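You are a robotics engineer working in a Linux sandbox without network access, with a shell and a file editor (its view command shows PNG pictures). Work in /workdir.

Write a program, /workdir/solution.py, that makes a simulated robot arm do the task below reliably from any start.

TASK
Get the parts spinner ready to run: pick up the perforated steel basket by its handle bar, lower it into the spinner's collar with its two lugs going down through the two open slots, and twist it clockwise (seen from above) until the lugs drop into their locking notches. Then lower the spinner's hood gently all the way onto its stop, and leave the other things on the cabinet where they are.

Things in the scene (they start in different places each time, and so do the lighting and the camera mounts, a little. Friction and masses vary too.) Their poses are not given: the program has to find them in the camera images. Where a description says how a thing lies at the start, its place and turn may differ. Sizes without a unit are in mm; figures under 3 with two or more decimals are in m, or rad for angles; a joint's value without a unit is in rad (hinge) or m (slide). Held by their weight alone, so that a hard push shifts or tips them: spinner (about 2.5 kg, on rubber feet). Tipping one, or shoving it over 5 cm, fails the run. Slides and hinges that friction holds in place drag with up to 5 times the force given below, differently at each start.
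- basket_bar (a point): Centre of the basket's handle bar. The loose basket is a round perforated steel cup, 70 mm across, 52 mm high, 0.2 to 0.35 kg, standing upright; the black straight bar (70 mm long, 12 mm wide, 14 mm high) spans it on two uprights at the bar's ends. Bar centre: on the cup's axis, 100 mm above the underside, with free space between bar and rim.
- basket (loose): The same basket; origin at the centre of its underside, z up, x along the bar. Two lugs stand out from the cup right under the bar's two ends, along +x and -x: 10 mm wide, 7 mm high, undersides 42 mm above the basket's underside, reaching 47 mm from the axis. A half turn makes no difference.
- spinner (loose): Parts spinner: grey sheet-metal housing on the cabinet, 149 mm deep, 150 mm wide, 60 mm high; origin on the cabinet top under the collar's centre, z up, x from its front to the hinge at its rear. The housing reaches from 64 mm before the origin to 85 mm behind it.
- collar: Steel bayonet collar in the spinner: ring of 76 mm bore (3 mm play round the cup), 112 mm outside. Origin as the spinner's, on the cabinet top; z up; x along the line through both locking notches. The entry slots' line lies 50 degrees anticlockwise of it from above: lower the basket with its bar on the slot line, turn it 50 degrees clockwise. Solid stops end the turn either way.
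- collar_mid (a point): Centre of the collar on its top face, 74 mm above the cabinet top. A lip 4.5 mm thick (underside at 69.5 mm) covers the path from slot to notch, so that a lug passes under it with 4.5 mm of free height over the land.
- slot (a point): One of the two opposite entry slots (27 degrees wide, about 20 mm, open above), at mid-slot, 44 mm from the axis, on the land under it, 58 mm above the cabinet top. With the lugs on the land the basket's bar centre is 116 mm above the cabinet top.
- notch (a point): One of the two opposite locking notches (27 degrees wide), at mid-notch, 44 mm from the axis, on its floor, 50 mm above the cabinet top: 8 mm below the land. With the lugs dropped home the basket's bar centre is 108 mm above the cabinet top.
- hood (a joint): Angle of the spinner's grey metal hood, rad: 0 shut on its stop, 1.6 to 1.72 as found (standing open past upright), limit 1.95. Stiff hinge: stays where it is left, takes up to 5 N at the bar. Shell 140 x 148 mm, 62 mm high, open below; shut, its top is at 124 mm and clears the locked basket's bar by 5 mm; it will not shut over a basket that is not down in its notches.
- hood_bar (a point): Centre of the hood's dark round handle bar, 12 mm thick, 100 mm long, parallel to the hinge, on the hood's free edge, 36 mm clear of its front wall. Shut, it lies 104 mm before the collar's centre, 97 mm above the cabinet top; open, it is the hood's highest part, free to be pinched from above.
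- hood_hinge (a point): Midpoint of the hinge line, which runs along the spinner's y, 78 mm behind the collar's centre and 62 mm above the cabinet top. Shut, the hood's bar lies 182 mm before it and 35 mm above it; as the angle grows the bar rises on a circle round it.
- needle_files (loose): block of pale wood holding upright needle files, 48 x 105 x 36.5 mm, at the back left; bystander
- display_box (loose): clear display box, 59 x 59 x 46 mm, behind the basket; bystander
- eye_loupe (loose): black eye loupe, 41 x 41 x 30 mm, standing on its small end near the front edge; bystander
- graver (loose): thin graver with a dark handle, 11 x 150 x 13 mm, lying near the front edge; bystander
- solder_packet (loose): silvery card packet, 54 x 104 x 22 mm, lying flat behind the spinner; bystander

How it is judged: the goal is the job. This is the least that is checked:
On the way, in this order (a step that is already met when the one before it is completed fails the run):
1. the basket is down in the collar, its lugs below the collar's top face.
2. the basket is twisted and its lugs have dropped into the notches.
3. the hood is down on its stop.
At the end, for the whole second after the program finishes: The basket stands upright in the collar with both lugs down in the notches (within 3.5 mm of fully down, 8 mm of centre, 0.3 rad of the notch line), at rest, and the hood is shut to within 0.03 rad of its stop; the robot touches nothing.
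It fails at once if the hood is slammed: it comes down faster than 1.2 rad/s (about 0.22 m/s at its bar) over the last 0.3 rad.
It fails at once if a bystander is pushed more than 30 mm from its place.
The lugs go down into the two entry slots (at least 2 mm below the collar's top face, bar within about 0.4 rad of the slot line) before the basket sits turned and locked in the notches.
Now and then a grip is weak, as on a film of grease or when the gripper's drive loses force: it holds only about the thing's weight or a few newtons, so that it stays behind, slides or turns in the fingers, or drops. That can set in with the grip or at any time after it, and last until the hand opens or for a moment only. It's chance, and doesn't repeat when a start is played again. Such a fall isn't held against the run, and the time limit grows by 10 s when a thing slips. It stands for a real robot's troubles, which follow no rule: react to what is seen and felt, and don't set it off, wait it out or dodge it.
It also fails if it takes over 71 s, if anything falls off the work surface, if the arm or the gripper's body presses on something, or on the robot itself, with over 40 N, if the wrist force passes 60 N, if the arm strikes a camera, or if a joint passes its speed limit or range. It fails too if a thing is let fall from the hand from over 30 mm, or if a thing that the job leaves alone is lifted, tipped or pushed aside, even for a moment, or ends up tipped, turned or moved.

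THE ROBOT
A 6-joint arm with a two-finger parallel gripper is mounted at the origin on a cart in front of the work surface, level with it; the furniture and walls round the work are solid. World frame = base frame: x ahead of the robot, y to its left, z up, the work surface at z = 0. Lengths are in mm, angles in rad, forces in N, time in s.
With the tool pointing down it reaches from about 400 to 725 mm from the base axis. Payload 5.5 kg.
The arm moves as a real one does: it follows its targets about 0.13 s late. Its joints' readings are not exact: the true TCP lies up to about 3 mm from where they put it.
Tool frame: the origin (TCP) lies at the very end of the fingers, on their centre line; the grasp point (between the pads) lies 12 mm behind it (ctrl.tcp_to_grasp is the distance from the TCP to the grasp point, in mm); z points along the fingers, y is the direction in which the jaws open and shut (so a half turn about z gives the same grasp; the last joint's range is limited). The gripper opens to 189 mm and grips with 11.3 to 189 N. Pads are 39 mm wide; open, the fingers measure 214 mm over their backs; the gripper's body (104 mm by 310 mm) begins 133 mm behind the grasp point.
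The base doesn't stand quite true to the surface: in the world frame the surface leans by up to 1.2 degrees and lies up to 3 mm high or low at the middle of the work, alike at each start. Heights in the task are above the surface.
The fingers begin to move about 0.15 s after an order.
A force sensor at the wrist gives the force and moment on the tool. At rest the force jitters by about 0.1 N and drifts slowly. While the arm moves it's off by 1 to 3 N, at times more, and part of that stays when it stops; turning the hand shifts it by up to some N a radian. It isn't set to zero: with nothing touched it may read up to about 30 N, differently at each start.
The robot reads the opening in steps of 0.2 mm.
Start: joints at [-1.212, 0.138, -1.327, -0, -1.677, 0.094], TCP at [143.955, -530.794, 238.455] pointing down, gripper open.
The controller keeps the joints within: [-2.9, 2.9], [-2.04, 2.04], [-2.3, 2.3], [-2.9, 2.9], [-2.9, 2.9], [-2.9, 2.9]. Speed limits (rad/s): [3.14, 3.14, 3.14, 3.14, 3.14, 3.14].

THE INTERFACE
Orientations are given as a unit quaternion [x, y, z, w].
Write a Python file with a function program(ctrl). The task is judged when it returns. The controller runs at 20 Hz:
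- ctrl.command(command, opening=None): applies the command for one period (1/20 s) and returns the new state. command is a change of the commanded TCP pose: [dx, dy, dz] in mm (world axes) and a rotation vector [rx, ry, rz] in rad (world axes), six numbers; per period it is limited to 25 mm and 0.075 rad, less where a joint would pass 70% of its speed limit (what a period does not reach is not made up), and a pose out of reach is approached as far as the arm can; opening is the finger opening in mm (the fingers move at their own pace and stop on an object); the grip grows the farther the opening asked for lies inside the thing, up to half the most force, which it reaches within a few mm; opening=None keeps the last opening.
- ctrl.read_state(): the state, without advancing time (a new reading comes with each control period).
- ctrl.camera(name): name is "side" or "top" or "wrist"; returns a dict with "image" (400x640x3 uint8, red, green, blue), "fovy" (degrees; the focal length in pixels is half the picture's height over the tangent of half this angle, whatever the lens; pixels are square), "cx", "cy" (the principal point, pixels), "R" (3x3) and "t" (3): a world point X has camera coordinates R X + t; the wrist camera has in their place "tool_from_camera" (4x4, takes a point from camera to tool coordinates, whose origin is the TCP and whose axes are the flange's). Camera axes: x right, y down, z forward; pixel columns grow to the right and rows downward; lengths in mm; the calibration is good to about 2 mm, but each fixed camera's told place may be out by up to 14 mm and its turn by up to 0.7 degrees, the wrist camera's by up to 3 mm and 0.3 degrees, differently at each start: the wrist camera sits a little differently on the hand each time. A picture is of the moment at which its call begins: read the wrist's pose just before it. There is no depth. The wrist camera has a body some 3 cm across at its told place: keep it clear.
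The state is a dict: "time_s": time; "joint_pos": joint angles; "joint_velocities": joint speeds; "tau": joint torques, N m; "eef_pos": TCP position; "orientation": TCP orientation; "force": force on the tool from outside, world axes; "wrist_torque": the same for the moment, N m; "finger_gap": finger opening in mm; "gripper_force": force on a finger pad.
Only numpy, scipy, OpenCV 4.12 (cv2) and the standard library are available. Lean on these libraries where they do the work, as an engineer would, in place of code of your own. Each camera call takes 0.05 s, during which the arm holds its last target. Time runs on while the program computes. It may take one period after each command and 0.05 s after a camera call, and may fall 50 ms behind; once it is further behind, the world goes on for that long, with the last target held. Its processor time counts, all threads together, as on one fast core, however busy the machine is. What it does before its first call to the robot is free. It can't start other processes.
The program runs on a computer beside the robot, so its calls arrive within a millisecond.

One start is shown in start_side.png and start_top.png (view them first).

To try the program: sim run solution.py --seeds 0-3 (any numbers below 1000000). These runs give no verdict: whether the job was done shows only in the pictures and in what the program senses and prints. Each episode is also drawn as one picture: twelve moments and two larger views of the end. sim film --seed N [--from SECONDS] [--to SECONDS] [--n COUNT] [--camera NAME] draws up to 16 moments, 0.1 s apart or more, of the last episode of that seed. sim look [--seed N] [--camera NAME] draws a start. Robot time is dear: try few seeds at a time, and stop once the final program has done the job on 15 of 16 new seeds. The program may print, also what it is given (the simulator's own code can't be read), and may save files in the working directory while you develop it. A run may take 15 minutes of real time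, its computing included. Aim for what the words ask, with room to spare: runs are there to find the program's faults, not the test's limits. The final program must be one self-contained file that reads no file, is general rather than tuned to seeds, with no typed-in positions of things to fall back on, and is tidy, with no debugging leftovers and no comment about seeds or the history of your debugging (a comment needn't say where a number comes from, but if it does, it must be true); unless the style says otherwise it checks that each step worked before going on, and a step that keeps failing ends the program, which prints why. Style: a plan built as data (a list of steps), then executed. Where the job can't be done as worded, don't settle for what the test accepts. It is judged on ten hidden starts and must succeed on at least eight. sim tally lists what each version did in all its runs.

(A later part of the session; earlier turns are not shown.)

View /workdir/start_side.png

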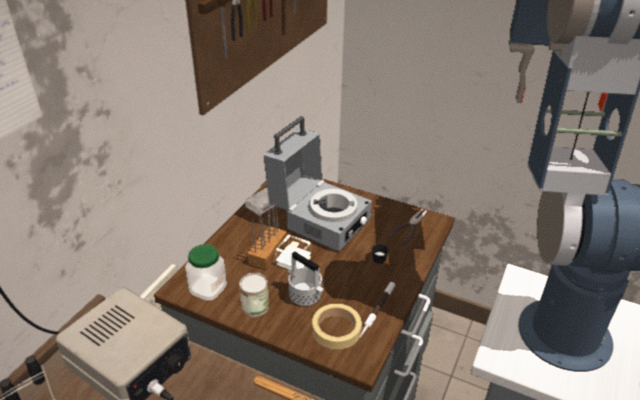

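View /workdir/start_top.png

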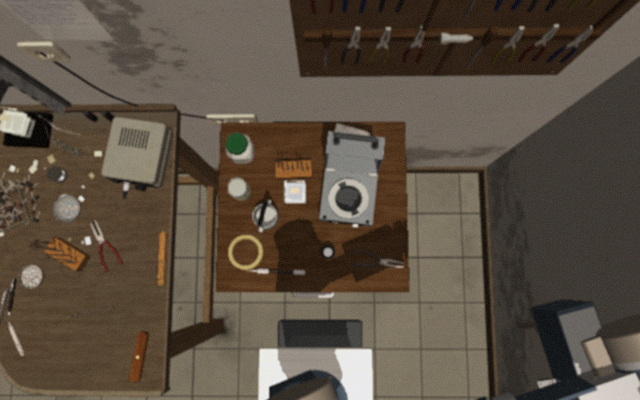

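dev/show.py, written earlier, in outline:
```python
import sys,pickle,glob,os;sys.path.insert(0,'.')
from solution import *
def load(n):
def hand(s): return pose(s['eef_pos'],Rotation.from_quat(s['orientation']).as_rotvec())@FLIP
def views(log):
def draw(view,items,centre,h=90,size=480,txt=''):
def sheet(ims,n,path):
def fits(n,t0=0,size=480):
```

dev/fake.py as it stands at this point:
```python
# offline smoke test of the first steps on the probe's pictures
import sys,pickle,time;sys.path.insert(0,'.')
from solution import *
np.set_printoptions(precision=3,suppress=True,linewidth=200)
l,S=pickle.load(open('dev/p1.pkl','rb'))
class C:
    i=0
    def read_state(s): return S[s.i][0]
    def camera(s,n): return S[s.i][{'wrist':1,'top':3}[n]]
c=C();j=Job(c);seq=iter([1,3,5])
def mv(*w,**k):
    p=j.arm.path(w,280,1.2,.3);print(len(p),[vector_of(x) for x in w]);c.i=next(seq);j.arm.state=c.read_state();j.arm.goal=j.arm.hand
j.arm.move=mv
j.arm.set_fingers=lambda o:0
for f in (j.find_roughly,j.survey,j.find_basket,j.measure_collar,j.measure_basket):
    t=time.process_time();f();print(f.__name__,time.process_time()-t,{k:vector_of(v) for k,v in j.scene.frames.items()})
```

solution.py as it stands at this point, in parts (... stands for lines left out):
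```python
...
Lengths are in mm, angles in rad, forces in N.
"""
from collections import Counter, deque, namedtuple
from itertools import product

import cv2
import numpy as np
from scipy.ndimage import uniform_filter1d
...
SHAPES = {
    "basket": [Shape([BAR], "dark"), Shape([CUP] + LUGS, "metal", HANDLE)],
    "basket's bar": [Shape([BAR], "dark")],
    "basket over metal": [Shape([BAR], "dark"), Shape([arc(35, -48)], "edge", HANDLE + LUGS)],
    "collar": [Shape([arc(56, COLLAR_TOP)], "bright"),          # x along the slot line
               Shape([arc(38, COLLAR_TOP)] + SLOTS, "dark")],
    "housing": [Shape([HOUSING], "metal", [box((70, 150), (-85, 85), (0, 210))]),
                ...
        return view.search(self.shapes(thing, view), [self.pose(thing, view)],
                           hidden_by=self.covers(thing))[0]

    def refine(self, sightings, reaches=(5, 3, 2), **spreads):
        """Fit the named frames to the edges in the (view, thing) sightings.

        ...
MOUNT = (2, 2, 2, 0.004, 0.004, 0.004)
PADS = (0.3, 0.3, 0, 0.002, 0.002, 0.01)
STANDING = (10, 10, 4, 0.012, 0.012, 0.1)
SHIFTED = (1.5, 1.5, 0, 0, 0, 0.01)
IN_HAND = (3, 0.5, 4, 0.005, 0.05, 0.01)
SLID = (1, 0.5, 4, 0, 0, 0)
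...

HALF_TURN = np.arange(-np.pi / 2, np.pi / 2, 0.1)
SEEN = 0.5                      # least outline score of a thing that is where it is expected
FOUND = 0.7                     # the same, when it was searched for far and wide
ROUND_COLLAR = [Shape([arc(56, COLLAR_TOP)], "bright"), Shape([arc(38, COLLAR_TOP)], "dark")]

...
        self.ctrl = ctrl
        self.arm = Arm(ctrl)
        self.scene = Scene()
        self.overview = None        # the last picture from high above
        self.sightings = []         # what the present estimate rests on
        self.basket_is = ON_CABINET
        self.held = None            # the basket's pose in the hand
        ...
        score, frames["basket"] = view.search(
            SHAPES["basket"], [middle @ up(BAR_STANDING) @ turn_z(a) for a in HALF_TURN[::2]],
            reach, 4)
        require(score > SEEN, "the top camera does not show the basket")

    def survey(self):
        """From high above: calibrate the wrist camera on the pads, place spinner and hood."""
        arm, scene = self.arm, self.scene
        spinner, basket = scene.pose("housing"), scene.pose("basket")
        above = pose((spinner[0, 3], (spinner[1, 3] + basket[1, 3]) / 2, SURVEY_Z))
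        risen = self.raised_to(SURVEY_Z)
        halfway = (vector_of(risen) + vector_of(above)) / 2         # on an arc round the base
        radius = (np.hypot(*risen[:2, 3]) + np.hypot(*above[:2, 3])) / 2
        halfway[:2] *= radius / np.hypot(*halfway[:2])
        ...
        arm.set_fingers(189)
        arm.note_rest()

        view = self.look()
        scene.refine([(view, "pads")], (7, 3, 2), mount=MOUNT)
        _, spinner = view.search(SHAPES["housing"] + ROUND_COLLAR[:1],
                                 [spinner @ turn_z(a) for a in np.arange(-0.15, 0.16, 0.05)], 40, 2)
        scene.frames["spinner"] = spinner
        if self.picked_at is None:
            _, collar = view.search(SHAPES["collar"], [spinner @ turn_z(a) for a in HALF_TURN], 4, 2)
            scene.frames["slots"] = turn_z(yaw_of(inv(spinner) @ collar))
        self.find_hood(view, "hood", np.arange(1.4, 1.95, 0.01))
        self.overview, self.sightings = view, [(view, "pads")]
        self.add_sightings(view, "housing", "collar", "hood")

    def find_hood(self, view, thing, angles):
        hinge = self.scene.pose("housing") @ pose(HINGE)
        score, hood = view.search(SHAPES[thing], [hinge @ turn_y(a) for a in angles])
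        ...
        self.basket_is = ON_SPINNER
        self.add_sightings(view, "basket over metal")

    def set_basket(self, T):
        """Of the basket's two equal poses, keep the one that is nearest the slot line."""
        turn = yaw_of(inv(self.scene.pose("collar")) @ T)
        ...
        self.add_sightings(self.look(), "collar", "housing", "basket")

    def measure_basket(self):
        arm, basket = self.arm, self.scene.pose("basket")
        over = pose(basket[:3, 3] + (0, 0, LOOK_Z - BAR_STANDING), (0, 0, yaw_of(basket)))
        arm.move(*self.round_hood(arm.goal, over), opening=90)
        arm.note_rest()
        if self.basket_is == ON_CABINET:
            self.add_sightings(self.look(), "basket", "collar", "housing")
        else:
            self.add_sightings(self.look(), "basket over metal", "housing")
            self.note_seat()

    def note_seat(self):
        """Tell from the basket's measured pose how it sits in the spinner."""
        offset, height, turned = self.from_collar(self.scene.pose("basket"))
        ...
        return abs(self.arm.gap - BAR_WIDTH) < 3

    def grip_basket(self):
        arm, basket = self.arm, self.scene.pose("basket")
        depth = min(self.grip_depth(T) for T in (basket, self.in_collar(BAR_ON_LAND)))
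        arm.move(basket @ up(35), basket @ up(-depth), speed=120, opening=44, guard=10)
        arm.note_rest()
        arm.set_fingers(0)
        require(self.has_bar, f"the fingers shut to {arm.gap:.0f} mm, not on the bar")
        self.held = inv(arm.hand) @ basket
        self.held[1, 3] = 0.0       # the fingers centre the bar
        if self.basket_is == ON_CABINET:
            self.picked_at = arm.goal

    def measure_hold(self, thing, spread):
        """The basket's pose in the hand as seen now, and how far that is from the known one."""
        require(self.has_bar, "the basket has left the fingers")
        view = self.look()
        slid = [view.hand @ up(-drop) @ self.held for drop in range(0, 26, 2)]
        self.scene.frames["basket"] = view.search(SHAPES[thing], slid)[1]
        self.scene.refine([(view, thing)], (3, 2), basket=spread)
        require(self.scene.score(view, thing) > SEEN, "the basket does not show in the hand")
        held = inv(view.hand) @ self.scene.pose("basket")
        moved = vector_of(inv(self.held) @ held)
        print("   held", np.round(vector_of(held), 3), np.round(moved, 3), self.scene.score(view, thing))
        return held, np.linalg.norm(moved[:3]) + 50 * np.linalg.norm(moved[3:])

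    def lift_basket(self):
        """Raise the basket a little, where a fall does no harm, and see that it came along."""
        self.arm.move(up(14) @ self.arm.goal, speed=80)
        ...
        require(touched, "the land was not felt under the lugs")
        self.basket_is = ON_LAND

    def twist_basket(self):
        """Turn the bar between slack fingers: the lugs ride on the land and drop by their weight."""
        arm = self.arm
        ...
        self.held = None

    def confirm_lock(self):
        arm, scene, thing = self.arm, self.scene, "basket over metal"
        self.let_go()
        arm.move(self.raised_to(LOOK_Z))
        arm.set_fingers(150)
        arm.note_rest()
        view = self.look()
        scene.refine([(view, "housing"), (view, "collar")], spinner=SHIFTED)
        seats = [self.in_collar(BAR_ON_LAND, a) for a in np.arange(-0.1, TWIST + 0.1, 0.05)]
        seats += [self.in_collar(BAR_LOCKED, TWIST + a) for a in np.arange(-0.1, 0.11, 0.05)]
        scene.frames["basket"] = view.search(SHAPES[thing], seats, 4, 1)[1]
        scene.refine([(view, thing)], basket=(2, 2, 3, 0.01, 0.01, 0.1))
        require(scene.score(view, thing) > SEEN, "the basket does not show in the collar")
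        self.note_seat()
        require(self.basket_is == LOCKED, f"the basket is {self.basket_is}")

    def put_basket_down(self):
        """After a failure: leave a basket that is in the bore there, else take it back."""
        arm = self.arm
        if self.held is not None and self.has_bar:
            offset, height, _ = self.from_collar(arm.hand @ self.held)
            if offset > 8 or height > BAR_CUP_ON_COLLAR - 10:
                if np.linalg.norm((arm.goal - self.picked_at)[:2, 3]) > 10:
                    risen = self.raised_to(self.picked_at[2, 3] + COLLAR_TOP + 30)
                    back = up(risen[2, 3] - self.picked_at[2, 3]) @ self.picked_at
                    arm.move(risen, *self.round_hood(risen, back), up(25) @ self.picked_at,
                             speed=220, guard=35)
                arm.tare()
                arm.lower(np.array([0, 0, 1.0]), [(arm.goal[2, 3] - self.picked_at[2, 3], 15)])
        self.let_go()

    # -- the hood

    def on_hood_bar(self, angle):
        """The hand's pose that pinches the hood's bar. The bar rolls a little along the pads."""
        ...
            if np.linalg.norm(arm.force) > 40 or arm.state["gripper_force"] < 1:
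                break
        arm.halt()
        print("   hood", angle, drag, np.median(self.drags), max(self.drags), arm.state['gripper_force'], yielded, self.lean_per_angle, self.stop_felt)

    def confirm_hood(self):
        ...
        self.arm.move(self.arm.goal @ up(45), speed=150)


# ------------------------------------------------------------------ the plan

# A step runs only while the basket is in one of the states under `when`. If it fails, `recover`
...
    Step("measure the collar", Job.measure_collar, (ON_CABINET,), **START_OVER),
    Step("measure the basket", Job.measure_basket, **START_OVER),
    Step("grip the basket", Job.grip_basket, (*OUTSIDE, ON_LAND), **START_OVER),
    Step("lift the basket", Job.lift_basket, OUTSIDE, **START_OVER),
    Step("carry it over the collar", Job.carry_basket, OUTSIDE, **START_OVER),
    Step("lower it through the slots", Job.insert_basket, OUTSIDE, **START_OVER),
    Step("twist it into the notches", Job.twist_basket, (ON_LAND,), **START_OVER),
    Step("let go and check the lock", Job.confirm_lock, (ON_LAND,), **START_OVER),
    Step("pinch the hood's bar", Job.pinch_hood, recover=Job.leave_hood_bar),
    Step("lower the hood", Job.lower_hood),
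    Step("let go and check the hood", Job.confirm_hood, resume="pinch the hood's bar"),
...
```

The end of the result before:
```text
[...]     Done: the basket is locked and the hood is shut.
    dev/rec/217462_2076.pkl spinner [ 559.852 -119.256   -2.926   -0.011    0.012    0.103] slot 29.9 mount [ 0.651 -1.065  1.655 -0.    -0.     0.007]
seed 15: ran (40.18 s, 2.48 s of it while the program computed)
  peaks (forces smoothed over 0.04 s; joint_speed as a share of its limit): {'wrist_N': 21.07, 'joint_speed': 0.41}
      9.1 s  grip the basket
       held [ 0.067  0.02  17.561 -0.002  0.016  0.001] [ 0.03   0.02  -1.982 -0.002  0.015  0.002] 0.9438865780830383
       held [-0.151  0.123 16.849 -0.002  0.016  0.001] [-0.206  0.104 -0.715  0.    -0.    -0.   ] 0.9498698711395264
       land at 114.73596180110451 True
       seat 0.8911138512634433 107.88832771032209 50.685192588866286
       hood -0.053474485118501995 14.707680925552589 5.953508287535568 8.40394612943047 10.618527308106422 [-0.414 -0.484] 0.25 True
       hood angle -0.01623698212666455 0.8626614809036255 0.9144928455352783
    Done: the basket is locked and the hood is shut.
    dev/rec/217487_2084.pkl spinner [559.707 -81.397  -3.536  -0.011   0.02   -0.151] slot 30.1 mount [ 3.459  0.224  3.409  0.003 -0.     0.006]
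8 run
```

```bash
cd /workdir; cat > dev/inject.py <<'E'

# ---- dev fault injection: slacken the fingers once, when the held basket is DIST mm from the collar
_cmd=_Rec.command
def _command(s,a,o=None):
    j=_jobs[-1]
    if o is not None: s.o=o
    if not hasattr(s,'n') and j.held is not None:
        off,h,_=j.from_collar(j.arm.hand@j.held)
        if h>150 and off<DIST: s.n=0;print('   INJECT',off,h)
    if hasattr(s,'n'):
        s.n+=1
        if s.n<10: o=13.5
        elif s.n==10: o=s.o
    return _cmd(s,a,o)
_Rec.command=_command
E
for p in "400 16" "150 17" "110 18" "60 19"; do set -- $p; (cat solution.py dev/tail.py; echo "DIST=$1"; cat dev/inject.py) > dev/inj_$1.py; sim run dev/inj_$1.py --seeds $2 | grep -vE "refit|printed|held"; done
```

```text
seed 16: ran (32.17 s, 6.33 s of it while the program computed)
  peaks (forces smoothed over 0.04 s; joint_speed as a share of its limit): {'wrist_N': 4.92, 'joint_speed': 0.48}
      0.0 s  find the spinner and the basket
      0.0 s  survey from above
      3.9 s  find the basket
       table score 0.8071987628936768 0.9536619186401367
      3.9 s  measure the collar
      6.7 s  measure the basket
      8.9 s  grip the basket
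     10.8 s  lift the basket
     11.5 s  carry it over the collar
       INJECT 176.06078371487905 151.8801895094645
             failed: the basket has left the fingers
     14.4 s  survey from above
     17.1 s  find the basket
       table score 0.4429854452610016 0.4283953905105591
       spinner score 0.5739923715591431
             failed: the basket is not standing anywhere in sight
     18.6 s  survey from above
     20.4 s  find the basket
       table score 0.41368111968040466 0.41254881024360657
       spinner score 0.7213866114616394
     20.4 s  measure the basket
             failed: the basket over metal is not where expected
     23.6 s  survey from above
     25.7 s  find the basket
       table score 0.41760683059692383 0.4713156819343567
       spinner score 0.5655426979064941
             failed: the basket is not standing anywhere in sight
     27.8 s  survey from above
     29.8 s  find the basket
       table score 0.39302629232406616 0.40361180901527405
       spinner score 0.6309938430786133
             failed: the basket is not standing anywhere in sight
    Stopped: 'find the basket' keeps failing.
    dev/rec/217620_2167.pkl spinner [553.558 -74.978  -5.292  -0.013   0.024   0.138] slot 30.0 mount [ 1.11  -2.114  2.541 -0.     0.     0.004]
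seed 16 drawn, picture: /workdir/pics/film_20_16.png
1 run
seed 17: ran (24.79 s, 3.84 s of it while the program computed)
  peaks (forces smoothed over 0.04 s; joint_speed as a share of its limit): {'wrist_N': 4.89, 'joint_speed': 0.43}
      0.0 s  find the spinner and the basket
      0.0 s  survey from above
      3.7 s  find the basket
       table score 0.8682194352149963 0.9582963585853577
      3.7 s  measure the collar
      6.0 s  measure the basket
      7.8 s  grip the basket
      9.7 s  lift the basket
     10.4 s  carry it over the collar
       INJECT 149.95211362028124 192.71689733577884
             failed: the basket has left the fingers
     13.0 s  survey from above
     15.6 s  find the basket
       table score 0.42703279852867126 0.505386471748352
       spinner score 0.5432088375091553
             failed: the basket is not standing anywhere in sight
     17.6 s  survey from above
     19.6 s  find the basket
       table score 0.4896589517593384 0.31348761916160583
       spinner score 0.5208777189254761
             failed: the basket is not standing anywhere in sight
     21.1 s  survey from above
     22.7 s  find the basket
       table score 0.386109322309494 0.33765465021133423
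       spinner score 0.6056881546974182
             failed: the basket is not standing anywhere in sight
    Stopped: 'find the basket' keeps failing.
    dev/rec/217690_2190.pkl spinner [ 579.243 -136.144   -5.297   -0.011    0.018   -0.043] slot 30.0 mount [ 0.849  0.757  3.853 -0.002  0.001  0.003]
seed 17 drawn, picture: /workdir/pics/film_21_17.png
1 run
seed 18: ran (24.3 s, 3.7 s of it while the program computed)
  peaks (forces smoothed over 0.04 s; joint_speed as a share of its limit): {'wrist_N': 32.4, 'joint_speed': 0.3}
      0.0 s  find the spinner and the basket
      0.0 s  survey from above
      3.7 s  find the basket
       table score 0.890257716178894 0.9536832571029663
      3.7 s  measure the collar
      5.9 s  measure the basket
      7.5 s  grip the basket
      9.4 s  lift the basket
     10.2 s  carry it over the collar
       INJECT 100.57549865255483 193.94331111445598
     12.0 s  lower it through the slots
       land at 159.5784740250773 True
             failed: the basket caught on the collar
     12.7 s  survey from above
     15.2 s  find the basket
       table score 0.4660642445087433 0.2967403531074524
       spinner score 0.6762283444404602
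             failed: the basket is not standing anywhere in sight
     17.1 s  survey from above
     18.9 s  find the basket
       table score 0.4846952557563782 0.48964759707450867
       spinner score 0.6839573383331299
             failed: the basket is not standing anywhere in sight
     20.7 s  survey from above
     22.4 s  find the basket
       table score 0.4123621881008148 0.35624855756759644
       spinner score 0.6930967569351196
             failed: the basket is not standing anywhere in sight
    Stopped: 'find the basket' keeps failing.
    dev/rec/217784_2212.pkl spinner [ 544.841 -120.802   -2.097   -0.009    0.027   -0.129] slot 29.8 mount [-0.339 -2.055  2.858  0.     0.003  0.005]
seed 18 drawn, picture: /workdir/pics/film_22_18.png
1 run
seed 19: ran (55.23 s, 3.42 s of it while the program computed)
  peaks (forces smoothed over 0.04 s; joint_speed as a share of its limit): {'wrist_N': 29.79, 'joint_speed': 0.55}
      0.0 s  find the spinner and the basket
      0.0 s  survey from above
      4.0 s  find the basket
       table score 0.834652304649353 0.9441536068916321
      4.0 s  measure the collar
      6.3 s  measure the basket
      8.2 s  grip the basket
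     10.2 s  lift the basket
     11.0 s  carry it over the collar
       INJECT 53.917440493587854 195.2595841940908
     13.3 s  lower it through the slots
       land at 184.6893364597131 True
             failed: the basket caught on the collar
     16.7 s  survey from above
     19.8 s  find the basket
       table score 0.5776776075363159 0.9484530091285706
     19.8 s  measure the collar
     22.4 s  measure the basket
     24.5 s  grip the basket
     26.3 s  lift the basket
     27.0 s  carry it over the collar
     29.6 s  lower it through the slots
       land at 113.79739771623242 True
     34.1 s  twist it into the notches
     37.6 s  let go and check the lock
       seat 0.7829082118129818 106.38893799449875 50.34596765504758
     39.6 s  pinch the hood's bar
     43.9 s  lower the hood
       hood -0.029938353937307847 8.834147210353354 5.270423808558201 7.609967314382825 10.901207327842712 [-0.071 -0.705] 0.07500000000000001 True
     50.4 s  let go and check the hood
       hood angle -0.015582115805007905 0.9253741502761841 0.9301473498344421
    Done: the basket is locked and the hood is shut.
    dev/rec/217910_2234.pkl spinner [ 501.763 -119.625   -2.483   -0.006    0.018   -0.136] slot 29.7 mount [ 2.805 -0.903  1.277 -0.002 -0.001  0.004]
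seed 19 drawn, picture: /workdir/pics/film_23_19.png
1 run
```

```bash
cd /workdir; python3 - <<'E'
import sys;sys.path.insert(0,'dev')
from show import *
ims=[]
for n,idx in (('217620_2167',(-1,)),('217690_2190',(-1,)),('217784_2212',(5,6)),('217910_2234',(5,6))):
    log,F=load('dev/rec/%s.pkl'%n);c=[e for e in log if e[0]=='cam']
    for i in idx: ims.append(c[i][2]['image'][...,::-1])
sheet(ims,3,'dev/v.png')
E
python3 dev/show.py dev/rec/217784_2212.pkl 10.9 12.8 2
```

View /workdir/dev/v.png

```text
10.91 [542.78  53.6  165.47] [  0.38 -21.56   4.63] yaw 48.8 F [0. 0. 0.] T 0.00 gap 11.4 gf 94
11.01 [543.35  35.91 169.51] [  0.61 -25.86   0.6 ] yaw 46.1 F [ 0.76 -1.2  -2.59] T 0.00 gap 11.4 gf 94
11.11 [543.98  15.13 170.43] [  0.79 -27.07  -0.33] yaw 42.9 F [ 1.14 -1.19 -2.81] T 0.00 gap 11.4 gf 94
11.21 [544.88  -6.42 171.54] [  0.69 -27.5   -1.44] yaw 39.5 F [-0.33 -0.9  -1.74] T 0.02 gap 11.4 gf 94
11.31 [546.09 -28.08 173.09] [  0.29 -27.82  -2.99] yaw 36.1 F [-1.08 -0.58 -0.4 ] T -0.00 gap 11.4 gf 94
11.41 [546.98 -49.79 173.38] [  0.21 -28.1   -3.28] yaw 32.7 F [-3.06 -1.08 -1.14] T 0.02 gap 11.4 gf 94
11.51 [547.99 -71.32 173.46] [ -0.09 -25.88  -5.34] yaw 29.4 F [-0.87 -1.79  3.32] T 0.01 gap 13.3 gf 0
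11.61 [547.81 -90.39 172.01] [  0.56 -19.84  -6.74] yaw 26.4 F [-0.52 -0.15  3.54] T -0.00 gap 13.6 gf 0
11.71 [ 546.97 -104.79  168.88] [  1.65 -12.19  -6.48] yaw 24.2 F [-1.63 -2.37  1.99] T 0.00 gap 13.6 gf 0
11.81 [ 547.93 -113.75  165.3 ] [ 0.72 -4.25 -5.2 ] yaw 23.0 F [-1.94 -1.98  1.1 ] T 0.00 gap 13.6 gf 1
11.91 [ 549.37 -117.11  163.67] [-0.71 -0.89 -3.57] yaw 22.6 F [-1.83 -3.78 10.49] T 0.04 gap 11.9 gf 91
12.06 [ 549.66 -117.92  163.38] [-1.05 -0.09 -5.59] yaw 22.5 F [-4.4  -2.68 14.93] T 0.09 gap 11.9 gf 92
12.16 [ 550.73 -118.14  163.31] [ -2.21   0.1  -10.16] yaw 22.5 F [-10.95  -3.58  19.89] T 0.09 gap 12.1 gf 93
12.26 [ 551.31 -118.91  162.89] [-0.58  0.77  0.42] yaw 22.5 F [-13.73  -5.4   30.04] T 0.12 gap 12.1 gf 95
12.36 [ 551.33 -118.81  163.62] [-0.6   0.67 -0.3 ] yaw 22.5 F [-7.6   1.13  6.26] T 0.12 gap 12.1 gf 93
12.46 [ 552.15 -118.94  163.91] [-1.42  0.79 -0.6 ] yaw 22.4 F [-1.81 -1.35  1.34] T 0.00 gap 30.6 gf 0
12.56 [ 551.59 -118.86  163.85] [-0.86  0.72 -0.54] yaw 22.4 F [-2.5  -1.28  0.83] T 0.00 gap 42.5 gf 0
12.66 [ 551.18 -118.82  163.79] [-0.44  0.68 -0.48] yaw 22.4 F [-2.24 -1.41  1.2 ] T -0.01 gap 43.7 gf 0
12.76 [ 550.94 -118.78  164.43] [-0.21  0.63  5.96] yaw 22.4 F [-2.02 -0.89 -1.17] T 0.01 gap 44.0 gf 0
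```

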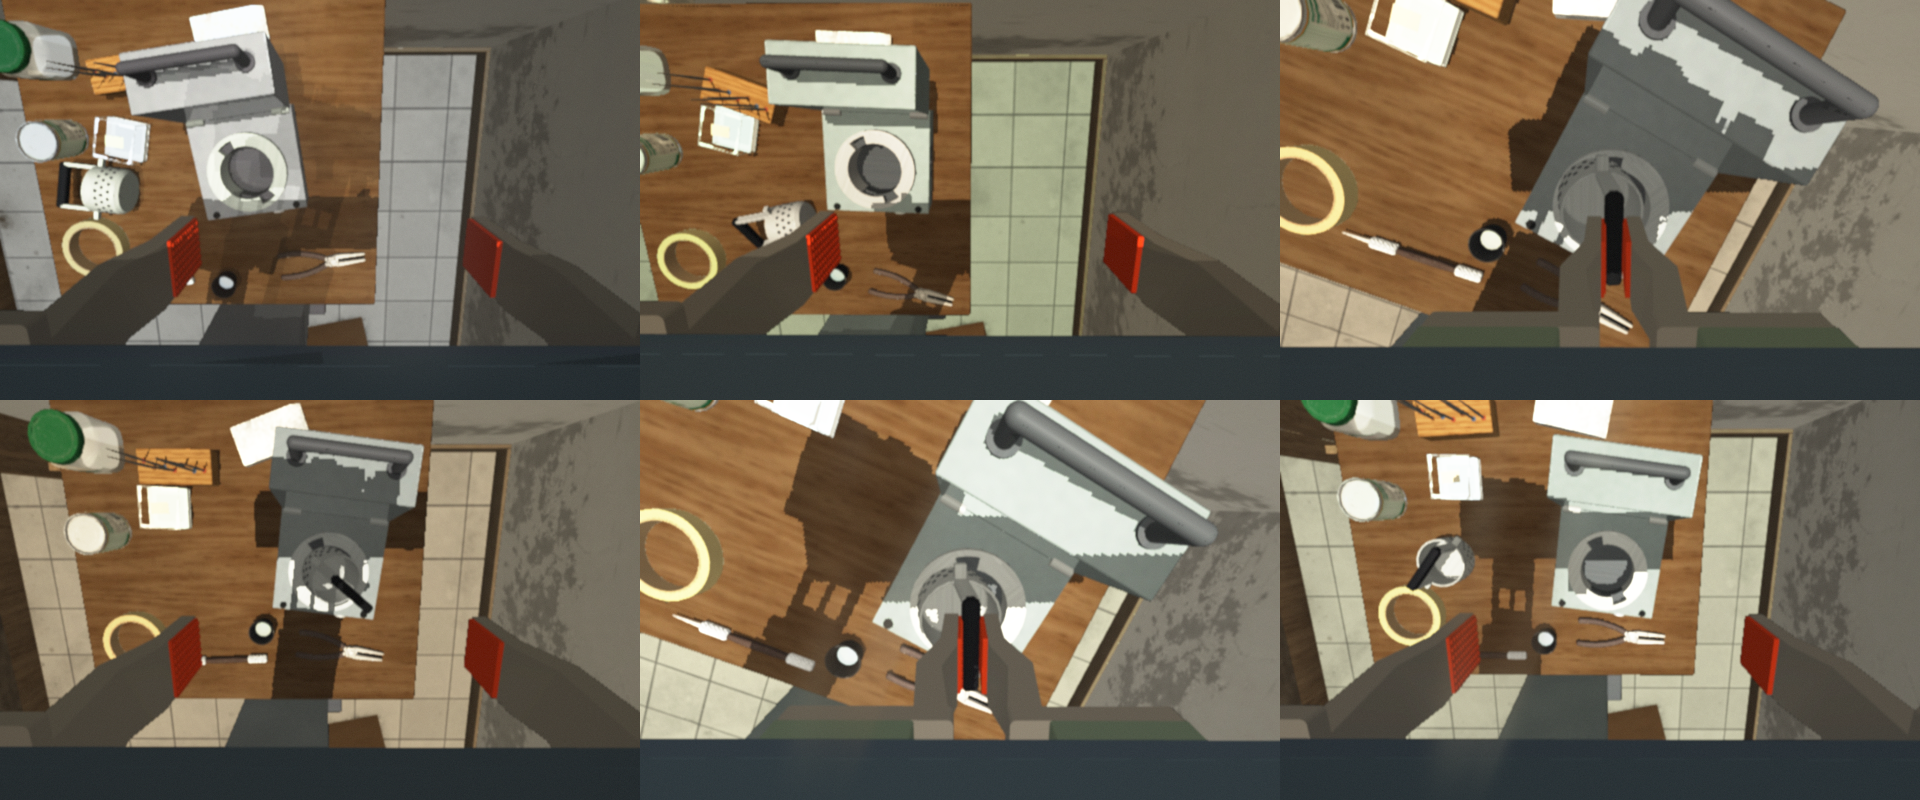

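```bash
cd /workdir; python3 - <<'E'
s=open('solution.py').read()
def rep(a,b):
    global s
    assert s.count(a)==1,(s.count(a),a)
    s=s.replace(a,b)
def sect(a,b,new):
    global s
    i=s.index(a);j=s.index(b,i);s=s[:i]+new+s[j:]
rep('''    "basket over metal": [Shape([BAR], "dark"), Shape([arc(35, -48)], "edge", HANDLE + LUGS)],
''','''    "basket over metal": [Shape([BAR], "dark"), Shape([CUP] + LUGS, "edge", HANDLE)],
    "basket in collar": [Shape([BAR], "dark"), Shape([arc(35, -48)], "edge", HANDLE + LUGS)],
''')
rep('''SHIFTED = (''','''PERCHED = (10, 10, 15, 0, 0.1, 0.1)
SEATED = (2, 2, 3, 0.01, 0.01, 0.1)
SHIFTED = (''')
rep('''        self.overview = None        # the last picture from high above
''','''        self.survey_pose = None
        self.overview = None        # the last picture from there
''')
rep('''does not show the basket")
''','''does not show the basket")
        x, y = frames["spinner"][:2, 3]
        self.survey_pose = pose((x, (y + frames["basket"][1, 3]) / 2, SURVEY_Z))
''')
rep('''        spinner, basket = scene.pose("housing"), scene.pose("basket")
        above = pose((spinner[0, 3], (spinner[1, 3] + basket[1, 3]) / 2, SURVEY_Z))
        risen = self.raised_to(SURVEY_Z)
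''','''        spinner, above, risen = scene.pose("housing"), self.survey_pose, self.raised_to(SURVEY_Z)
''')
rep('''self.find_hood(view, "hood", np.arange(1.4, 1.95, 0.01))''','''self.find_hood(view, ["hood"], np.arange(1.4, 1.95, 0.01))''')
sect('    def find_hood','    def set_basket','''    def find_hood(self, view, things, angles):
        """Set the hood's angle to the best match. Returns its score and the thing that matched."""
        hinge = self.scene.pose("housing") @ pose(HINGE)
        poses = [hinge @ turn_y(a) for a in angles]
        score, hood, thing = max(((*view.search(SHAPES[thing], poses), thing) for thing in things),
                                 key=itemgetter(0))
        self.scene.frames["hinge"] = inv(hinge) @ hood
        return score, thing

    def add_sightings(self, view, *things):
        """Refit everything to all the pictures so far; the first thing must show in this one."""
        self.sightings += [(view, thing) for thing in things]
        self.scene.refine(self.sightings, (5, 3, 2), mount=MOUNT, pads=PADS, spinner=STANDING,
                          slots=ABOUT_Z, hinge=ABOUT_Y,
                          basket=STANDING if self.basket_is == ON_CABINET else PERCHED)
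        require(self.scene.score(view, things[0]) > SEEN, f"the {things[0]} is not where expected")

    def find_basket(self):
        """Search the overview: where the basket last stood, all over the cabinet, on the spinner."""
        view, spinner = self.overview, self.scene.pose("housing")
        last = self.scene.pose("basket") if self.picked_at is None else self.picked_at
        searches = [(ON_CABINET, "basket", last, [BAR_STANDING], 40),
                    (ON_CABINET, "basket", view.hand, [BAR_STANDING], (190, 250)),
                    (ON_SPINNER, "basket's bar", spinner, [BAR_ON_LAND, 140, 165], (70, 90))]
        for place, thing, near, heights, reach in searches:
            x, y = (inv(spinner) @ near)[:2, 3]
            poses = [spinner @ pose((x, y, z), (0, 0, a)) for z in heights for a in HALF_TURN]
            _, rough = view.search(SHAPES[thing], poses, reach, 2 if np.max(reach) < 100 else 3)
            score, basket = view.search(
                SHAPES[thing], [rough @ turn_z(a) for a in np.arange(-0.09, 0.1, 0.03)], 3, 1)
            print("   table score", place, score)
            if score > FOUND:
                self.basket_is = place
                self.set_basket(basket)
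                self.add_sightings(view, thing)
                return
        raise StepFailed("the basket is not standing anywhere in sight; it may have fallen over")

''')
sect('''        if self.basket_is == ON_CABINET:
            self.add_sightings(self.look(), "basket", "collar"''','    def note_seat','''        view = self.look()
        if self.basket_is == ON_CABINET:
            self.add_sightings(view, "basket", "collar", "housing")
            return
        # Its height is still open: slide the bar along the line of sight of the overview.
        ray = basket[:3, 3] - self.overview.told[:3, 3]
        poses = [pose(ray * dz / ray[2]) @ basket for dz in range(-40, 41, 4)]
        self.scene.frames["basket"] = view.search(SHAPES["basket's bar"], poses, 3, 1.5)[1]
        self.add_sightings(view, "basket's bar", "housing")
        self.note_seat()

''')
rep('''        arm, basket = self.arm, self.scene.pose("basket")
        depth = min(self.grip_depth(T) for T in (basket, self.in_collar(BAR_ON_LAND)))
        arm.move(basket @ up(35), basket @ up(-depth), speed=120, opening=44, guard=10)
''','''        arm, basket, spinner = self.arm, self.scene.pose("basket"), self.scene.pose("housing")
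        relative = inv(spinner) @ basket
        upright = spinner @ pose(relative[:3, 3], (0, 0, yaw_of(relative)))
        depth = min(self.grip_depth(T) for T in (upright, self.in_collar(BAR_ON_LAND)))
        arm.move(upright @ up(35), upright @ up(-depth), speed=120, opening=44, guard=10)
''')
sect('    def measure_hold','    def twist_basket','''    def measure_hold(self, view, thing, spread, swings=(0,)):
        """The basket's pose in the hand as the view shows it, and how far it has moved there."""
        require(self.has_bar, "the basket has left the fingers")
        poses = [view.hand @ up(-slide) @ self.held @ turn_y(swing)
                 for slide in range(0, 27, 2) for swing in swings]
        self.scene.frames["basket"] = view.search(SHAPES[thing], poses, 2, 1)[1]
        self.scene.refine([(view, thing)], (3, 2), basket=spread)
        require(self.scene.score(view, thing) > SEEN, "the basket does not show in the hand")
        held = inv(view.hand) @ self.scene.pose("basket")
        moved = vector_of(inv(self.held) @ held)
        print("   held", np.round(vector_of(held), 3), np.round(moved, 3), self.scene.score(view, thing))
        return held, np.linalg.norm(moved[:3]) + 50 * np.linalg.norm(moved[3:])

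    def lift_basket(self):
        """Raise the basket a little, where a fall does no harm, and see that it came along."""
        self.arm.move(up(14) @ self.arm.goal, speed=80)
        self.held, moved = self.measure_hold(self.look(), "basket", IN_HAND)
        require(moved < 6, "the basket slides in the fingers")

    def carry_basket(self):
        """Carry it high enough to clear the collar even if it slides, then see if it did."""
        arm = self.arm
        hover = self.in_collar(BAR_CUP_ON_COLLAR + 22) @ inv(self.held)
        risen = self.raised_to(hover[2, 3])
        arm.move(risen, *self.round_hood(risen, hover), speed=250, spin=1.4)
        view = self.look()
        _, moved = self.measure_hold(view, "basket's bar", SLID)
        if moved > 3.5 or self.basket_is == ON_SPINNER:
            self.held, _ = self.measure_hold(view, "basket over metal", IN_HAND,
                                             swings=np.arange(-0.24, 0.25, 0.03))
            require(tilt_of(self.held) < 0.2, "the basket has swung round in the fingers")

    def insert_basket(self):
        """Lower the basket onto the land, slowly wherever it might meet the collar."""
        arm = self.arm
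        height = BAR_CUP_ON_COLLAR + 7
        arm.move(self.in_collar(height) @ inv(self.held), speed=70, guard=12)
        arm.tare()
        stages = []
        for level, speed in ((BAR_CUP_ON_COLLAR - 5, 12), (BAR_LUGS_ON_COLLAR + 6, 50),
                             (BAR_LUGS_ON_COLLAR - 4, 12), (BAR_ON_LAND + 4, 25),
                             (BAR_ON_LAND - 7, 7)):
            stages.append((height - level, speed))
            height = level
        touched = arm.lower(self.scene.pose("collar")[:3, 2], stages)
        height = self.from_collar(arm.hand @ self.held)[1]
        print("   land at", height, touched)
        require(self.has_bar, "the basket has left the fingers")
        require(height < BAR_ON_LAND + 8, "the basket caught on the collar")
        require(touched, "the land was not felt under the lugs")
        self.basket_is = ON_LAND

''')
rep('''self.scene, "basket over metal"
''','''self.scene, "basket in collar"
''')
rep('''scene.refine([(view, thing)], basket=(2, 2, 3, 0.01, 0.01, 0.1))''','''scene.refine([(view, thing)], (3, 2), basket=SEATED)''')
rep('''scene.refine([(view, "housing"), (view, "collar")], spinner=SHIFTED)''','''scene.refine([(view, "housing"), (view, "collar")], (4, 2), spinner=SHIFTED)''')
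rep("reaches=(5, 3, 2), ","reaches, ")
sect('    def put_basket_down','    # -- the hood','''    def put_basket_down(self):
        """After a failure: leave a basket that is well into the bore there, else take it back."""
        arm, home = self.arm, self.picked_at
        if self.held is not None and self.has_bar:
            offset, height, _ = self.from_collar(arm.hand @ self.held)
            if offset > 8 or height > BAR_LUGS_ON_COLLAR + 10:
                arm.tare()
                if np.linalg.norm((arm.goal - home)[:2, 3]) > 10:
                    risen = self.raised_to(home[2, 3] + COLLAR_TOP + 25)
                    back = up(risen[2, 3] - home[2, 3]) @ home
                    arm.move(risen, *self.round_hood(risen, back), speed=250, guard=35)
                if arm.goal[2, 3] > home[2, 3] + 28:
                    arm.move(up(28) @ home, speed=200)
                arm.lower(np.array([0, 0, 1.0]), [(arm.goal[2, 3] - home[2, 3], 15)])
        self.let_go()

''')
sect('''        print("   hood", angle''','''# ------------------------------------------------------------------ the plan''','''        self.scene.frames["hinge"] = turn_y(angle)
        print("   hood", angle, drag, np.median(self.drags), max(self.drags), yielded, self.lean_per_angle, self.stop_felt)

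    def confirm_hood(self):
        """Let go, back off, and measure the hood's angle from in front of it."""
        arm, scene = self.arm, self.scene
        arm.set_fingers(34)
        arm.tare()
        arm.move(arm.goal @ up(45), speed=150)
        place = (-130, 20, 220) if scene.hood_angle < 0.3 else (-40, 20, 310)
        viewpoint = scene.pose("housing") @ pose(place, (0, 0, -np.pi / 2))
        arm.move(self.raised_to(viewpoint[2, 3]), viewpoint)
        arm.set_fingers(150)
        view = self.look()
        score, thing = self.find_hood(view, ["hood", "lowered hood"], np.arange(-0.02, 1.9, 0.02))
        scene.refine([(view, thing), (view, "housing under hood")], (3, 2),
                     hinge=ABOUT_Y, spinner=SHIFTED)
        print("   hood angle", scene.hood_angle, thing, score, scene.score(view, thing))
        require(scene.hood_angle < (0.02 if self.stop_felt else 0.0),
                f"the hood stands {scene.hood_angle:.2f} rad open")


''')
rep('''Job.pinch_hood, recover=Job.leave_hood_bar)''','''Job.pinch_hood, resume="let go and check the hood")''')
rep('''Job.lift_basket, OUTSIDE,''','''Job.lift_basket, (ON_CABINET,),''')
rep("FOUND = 0.7 ","FOUND = 0.75")
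rep("from itertools import product\n","from itertools import product\nfrom operator import itemgetter\n")
open('solution.py','w').write(s)
E
cat > dev/inject2.py <<'E'

# ---- dev fault injection: open the fingers once part-way through lowering the hood
_cmd2=_Rec.command
def _command2(s,a,o=None):
    j=_jobs[-1]
    if not hasattr(s,'m') and len(j.drags)>STEPS: s.m=0;o=60;print('   INJECT hood')
    return _cmd2(s,a,o)
_Rec.command=_command2
E
python3 dev/fake.py | cut -c1-120
(cat solution.py dev/tail.py; echo "DIST=110;STEPS=35"; cat dev/inject.py dev/inject2.py) > dev/inj_a.py
(cat solution.py dev/tail.py; echo "DIST=25;STEPS=12"; cat dev/inject.py dev/inject2.py) > dev/inj_b.py
sim run dev/inj_a.py --seeds 18 | grep -vE "refit|printed"; sim run dev/inj_b.py --seeds 19-20 | grep -vE "refit|printed"
```

```text
find_roughly 1.8872043669999998 {'mount': array([0., 0., 0., 0., 0., 0.]), 'pads': array([0., 0., 0., 0., 0., 0.]), 'spi
58 [array([ 143.945, -530.632,  330.   ,    0.001,    0.001,   -1.306]), array([ 379.983, -344.49 ,  330.   ,    0.   , 
survey 2.109645789 {'mount': array([-0.948, -1.097,  1.718,  0.003,  0.005,  0.002]), 'pads': array([ 0.006, -0.009,  0.
   table score on the cabinet 0.9517961740493774
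find_basket 2.1255723060000005 {'mount': array([-1.374, -1.094,  1.781,  0.003,  0.006,  0.002]), 'pads': array([ 0.007,
20 [array([ 446.831, -118.789,  172.173,   -0.005,    0.019,    0.377])]
measure_collar 2.012032067 {'mount': array([ 0.099, -2.082,  1.831, -0.002,  0.001,  0.005]), 'pads': array([-0.012,  0.
35 [array([490.822,  48.25 , 170.082,  -0.001,   0.001,   0.862]), array([528.484,  42.826, 169.521,   0.   ,   0.   ,  
measure_basket 2.069400623 {'mount': array([ 0.26 , -2.099,  1.842, -0.002,  0.001,  0.008]), 'pads': array([-0.013,  0.
seed 18: ran (54.83 s, 4.78 s of it while the program computed)
  peaks (forces smoothed over 0.04 s; joint_speed as a share of its limit): {'wrist_N': 17.88, 'joint_speed': 0.45}
      0.0 s  find the spinner and the basket
      0.0 s  survey from above
      3.8 s  find the basket
       table score on the cabinet 0.9535356760025024
      3.8 s  measure the collar
      5.8 s  measure the basket
      7.5 s  grip the basket
      9.3 s  lift the basket
       held [-0.41  -0.181 18.115 -0.004 -0.001 -0.003] [-0.407 -0.178 -1.416 -0.002  0.006 -0.003] 0.934871256351471
     10.1 s  carry it over the collar
       INJECT 107.80101448087062 198.7887709287664
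             failed: the basket has left the fingers
     12.5 s  survey from above
     15.0 s  find the basket
       table score on the cabinet 0.2836833894252777
       table score on the cabinet 0.492119699716568
       table score on top of the spinner 0.9734236001968384
     15.0 s  measure the basket
       seat 43.52089638091892 178.87199460273908 0.9764581300706332
     18.6 s  grip the basket
     20.3 s  carry it over the collar
       held [ 0.287  0.13  19.756 -0.004 -0.145 -0.   ] [0.297 0.129 0.251 0.    0.    0.   ] 0.9847400784492493
       held [-1.632  0.309 13.176 -0.005 -0.019 -0.005] [-2.554  0.334 -5.981 -0.002  0.127 -0.005] 0.8053886890411377
     21.4 s  lower it through the slots
       land at 115.11320261559412 True
     26.5 s  twist it into the notches
     29.9 s  let go and check the lock
       seat 2.1386237230435183 107.05657097290023 50.43842728826543
     32.0 s  pinch the hood's bar
     36.3 s  lower the hood
       INJECT hood
       hood 0.8462557035475634 -1.054031206228095 7.019037556726114 9.549624871413085 [0.    1.444] 0.225 False
     38.4 s  let go and check the hood
       hood angle 0.9549222491094593 lowered hood 0.9435309171676636 0.9398505091667175
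             failed: the hood stands 0.95 rad open
     41.5 s  pinch the hood's bar
     44.5 s  lower the hood
       hood -0.03633285843936461 14.164293703087786 5.594933847508322 9.549624871413085 [-0.004 -0.031] 0.0 True
     49.8 s  let go and check the hood
       hood angle -0.015855811944316383 lowered hood 0.9103478193283081 0.9117767214775085
    Done: the basket is locked and the hood is shut.
    dev/rec/218230_2317.pkl spinner [ 544.558 -119.026   -3.891   -0.004    0.03    -0.128] slot 29.8 mount [ 0.123 -1.832  2.832  0.001  0.001  0.006]
seed 18 drawn, picture: /workdir/pics/film_24_18.png
1 run
seed 19: ran (55.33 s, 5.47 s of it while the program computed)
  peaks (forces smoothed over 0.04 s; joint_speed as a share of its limit): {'wrist_N': 16.36, 'joint_speed': 0.55}
      0.0 s  find the spinner and the basket
      0.0 s  survey from above
      3.8 s  find the basket
       table score on the cabinet 0.9420112371444702
      3.8 s  measure the collar
      5.8 s  measure the basket
      7.8 s  grip the basket
      9.7 s  lift the basket
       held [-0.858 -0.149 19.211  0.008  0.002 -0.005] [-0.869 -0.151 -0.309  0.     0.002 -0.004] 0.9322272539138794
     10.4 s  carry it over the collar
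       INJECT 24.868421809838168 199.99225952553536
       held [-0.857 -0.133 -6.802  0.008  0.002 -0.005] [  0.066  -0.201 -26.013  -0.      0.      0.   ] 0.7168452143669128
       held [ 0.694  0.044 -4.957  0.007 -0.022 -0.002] [  1.611  -0.001 -24.165  -0.001  -0.025   0.003] 0.5646961331367493
     12.6 s  lower it through the slots
       land at 118.36299701007442 True
             failed: the basket has left the fingers
     17.7 s  survey from above
     20.3 s  find the basket
       table score on the cabinet 0.2776459753513336
       table score on the cabinet 0.40343645215034485
       table score on top of the spinner 0.9538663625717163
     20.3 s  measure the basket
       seat 1.1596530135298269 115.25486869609671 0.7178558905736031
     24.9 s  grip the basket
     26.9 s  twist it into the notches
     30.3 s  let go and check the lock
       seat 0.8579473152770668 105.58875052666929 50.291970814608426
     32.4 s  pinch the hood's bar
     36.5 s  lower the hood
       INJECT hood
       hood 1.3505324848859126 0.2527484050136692 6.884742379635066 8.596989037729037 [0. 0.] 0.07500000000000001 False
     37.4 s  let go and check the hood
       hood angle 1.481561004887202 hood 0.6984662413597107 0.7383607625961304
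             failed: the hood stands 1.48 rad open
     40.8 s  pinch the hood's bar
     44.2 s  lower the hood
       hood -0.027313964164104206 13.321153581900898 5.769739941871644 9.358098013707355 [-1.376  0.415] 0.0 True
     50.4 s  let go and check the hood
       hood angle -0.017151244831221202 lowered hood 0.9094593524932861 0.9294782280921936
    Done: the basket is locked and the hood is shut.
    dev/rec/218363_2339.pkl spinner [ 501.86  -119.705   -2.064   -0.01     0.014   -0.136] slot 30.9 mount [ 2.483 -0.957  1.355 -0.003 -0.     0.003]
seed 20: ran (52.94 s, 3.69 s of it while the program computed)
  peaks (forces smoothed over 0.04 s; joint_speed as a share of its limit): {'wrist_N': 13.59, 'joint_speed': 0.41}
      0.0 s  find the spinner and the basket
      0.0 s  survey from above
      3.8 s  find the basket
       table score on the cabinet 0.9233214259147644
      3.8 s  measure the collar
      5.7 s  measure the basket
      7.5 s  grip the basket
      9.3 s  lift the basket
       held [-0.457 -0.109 18.68   0.002 -0.006 -0.004] [-0.443 -0.111 -0.843 -0.001 -0.002 -0.004] 0.9199116230010986
     10.1 s  carry it over the collar
       INJECT 18.03136361273808 199.6728509239881
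             failed: the basket does not show in the hand
     17.0 s  survey from above
     19.6 s  find the basket
       table score on the cabinet 0.3055621087551117
       table score on the cabinet 0.4376066327095032
       table score on top of the spinner 0.9782832264900208
     19.6 s  measure the basket
       seat 1.6147029609332098 115.03434346549132 1.8085121729042866
     22.8 s  grip the basket
     24.6 s  twist it into the notches
     28.0 s  let go and check the lock
       seat 1.7527412154274336 106.8420595201594 50.52328559227864
     30.0 s  pinch the hood's bar
     34.2 s  lower the hood
       INJECT hood
       hood 1.3530670226645147 -0.4125542280958658 6.949554869471097 7.807010736033968 [0. 0.] 0.0 False
     35.1 s  let go and check the hood
       hood angle 1.4689190438572084 lowered hood 0.7190342545509338 0.6669183373451233
             failed: the hood stands 1.47 rad open
     38.6 s  pinch the hood's bar
     42.0 s  lower the hood
       hood -0.026486240781584052 9.868065133588056 6.370817607435024 8.450914198366208 [-0.223 -0.025] 0.0 True
     48.1 s  let go and check the hood
       hood angle -0.01871488071285925 lowered hood 0.9244913458824158 0.9141886830329895
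    Done: the basket is locked and the hood is shut.
    dev/rec/218361_2340.pkl spinner [ 469.938 -181.397   -2.573   -0.004    0.027    0.003] slot 30.1 mount [ 1.217  0.156  2.405  0.001 -0.001  0.008]
seed 19 drawn, picture: /workdir/pics/film_26_19.png
seed 20 drawn, picture: /workdir/pics/film_26_20.png
2 run
```

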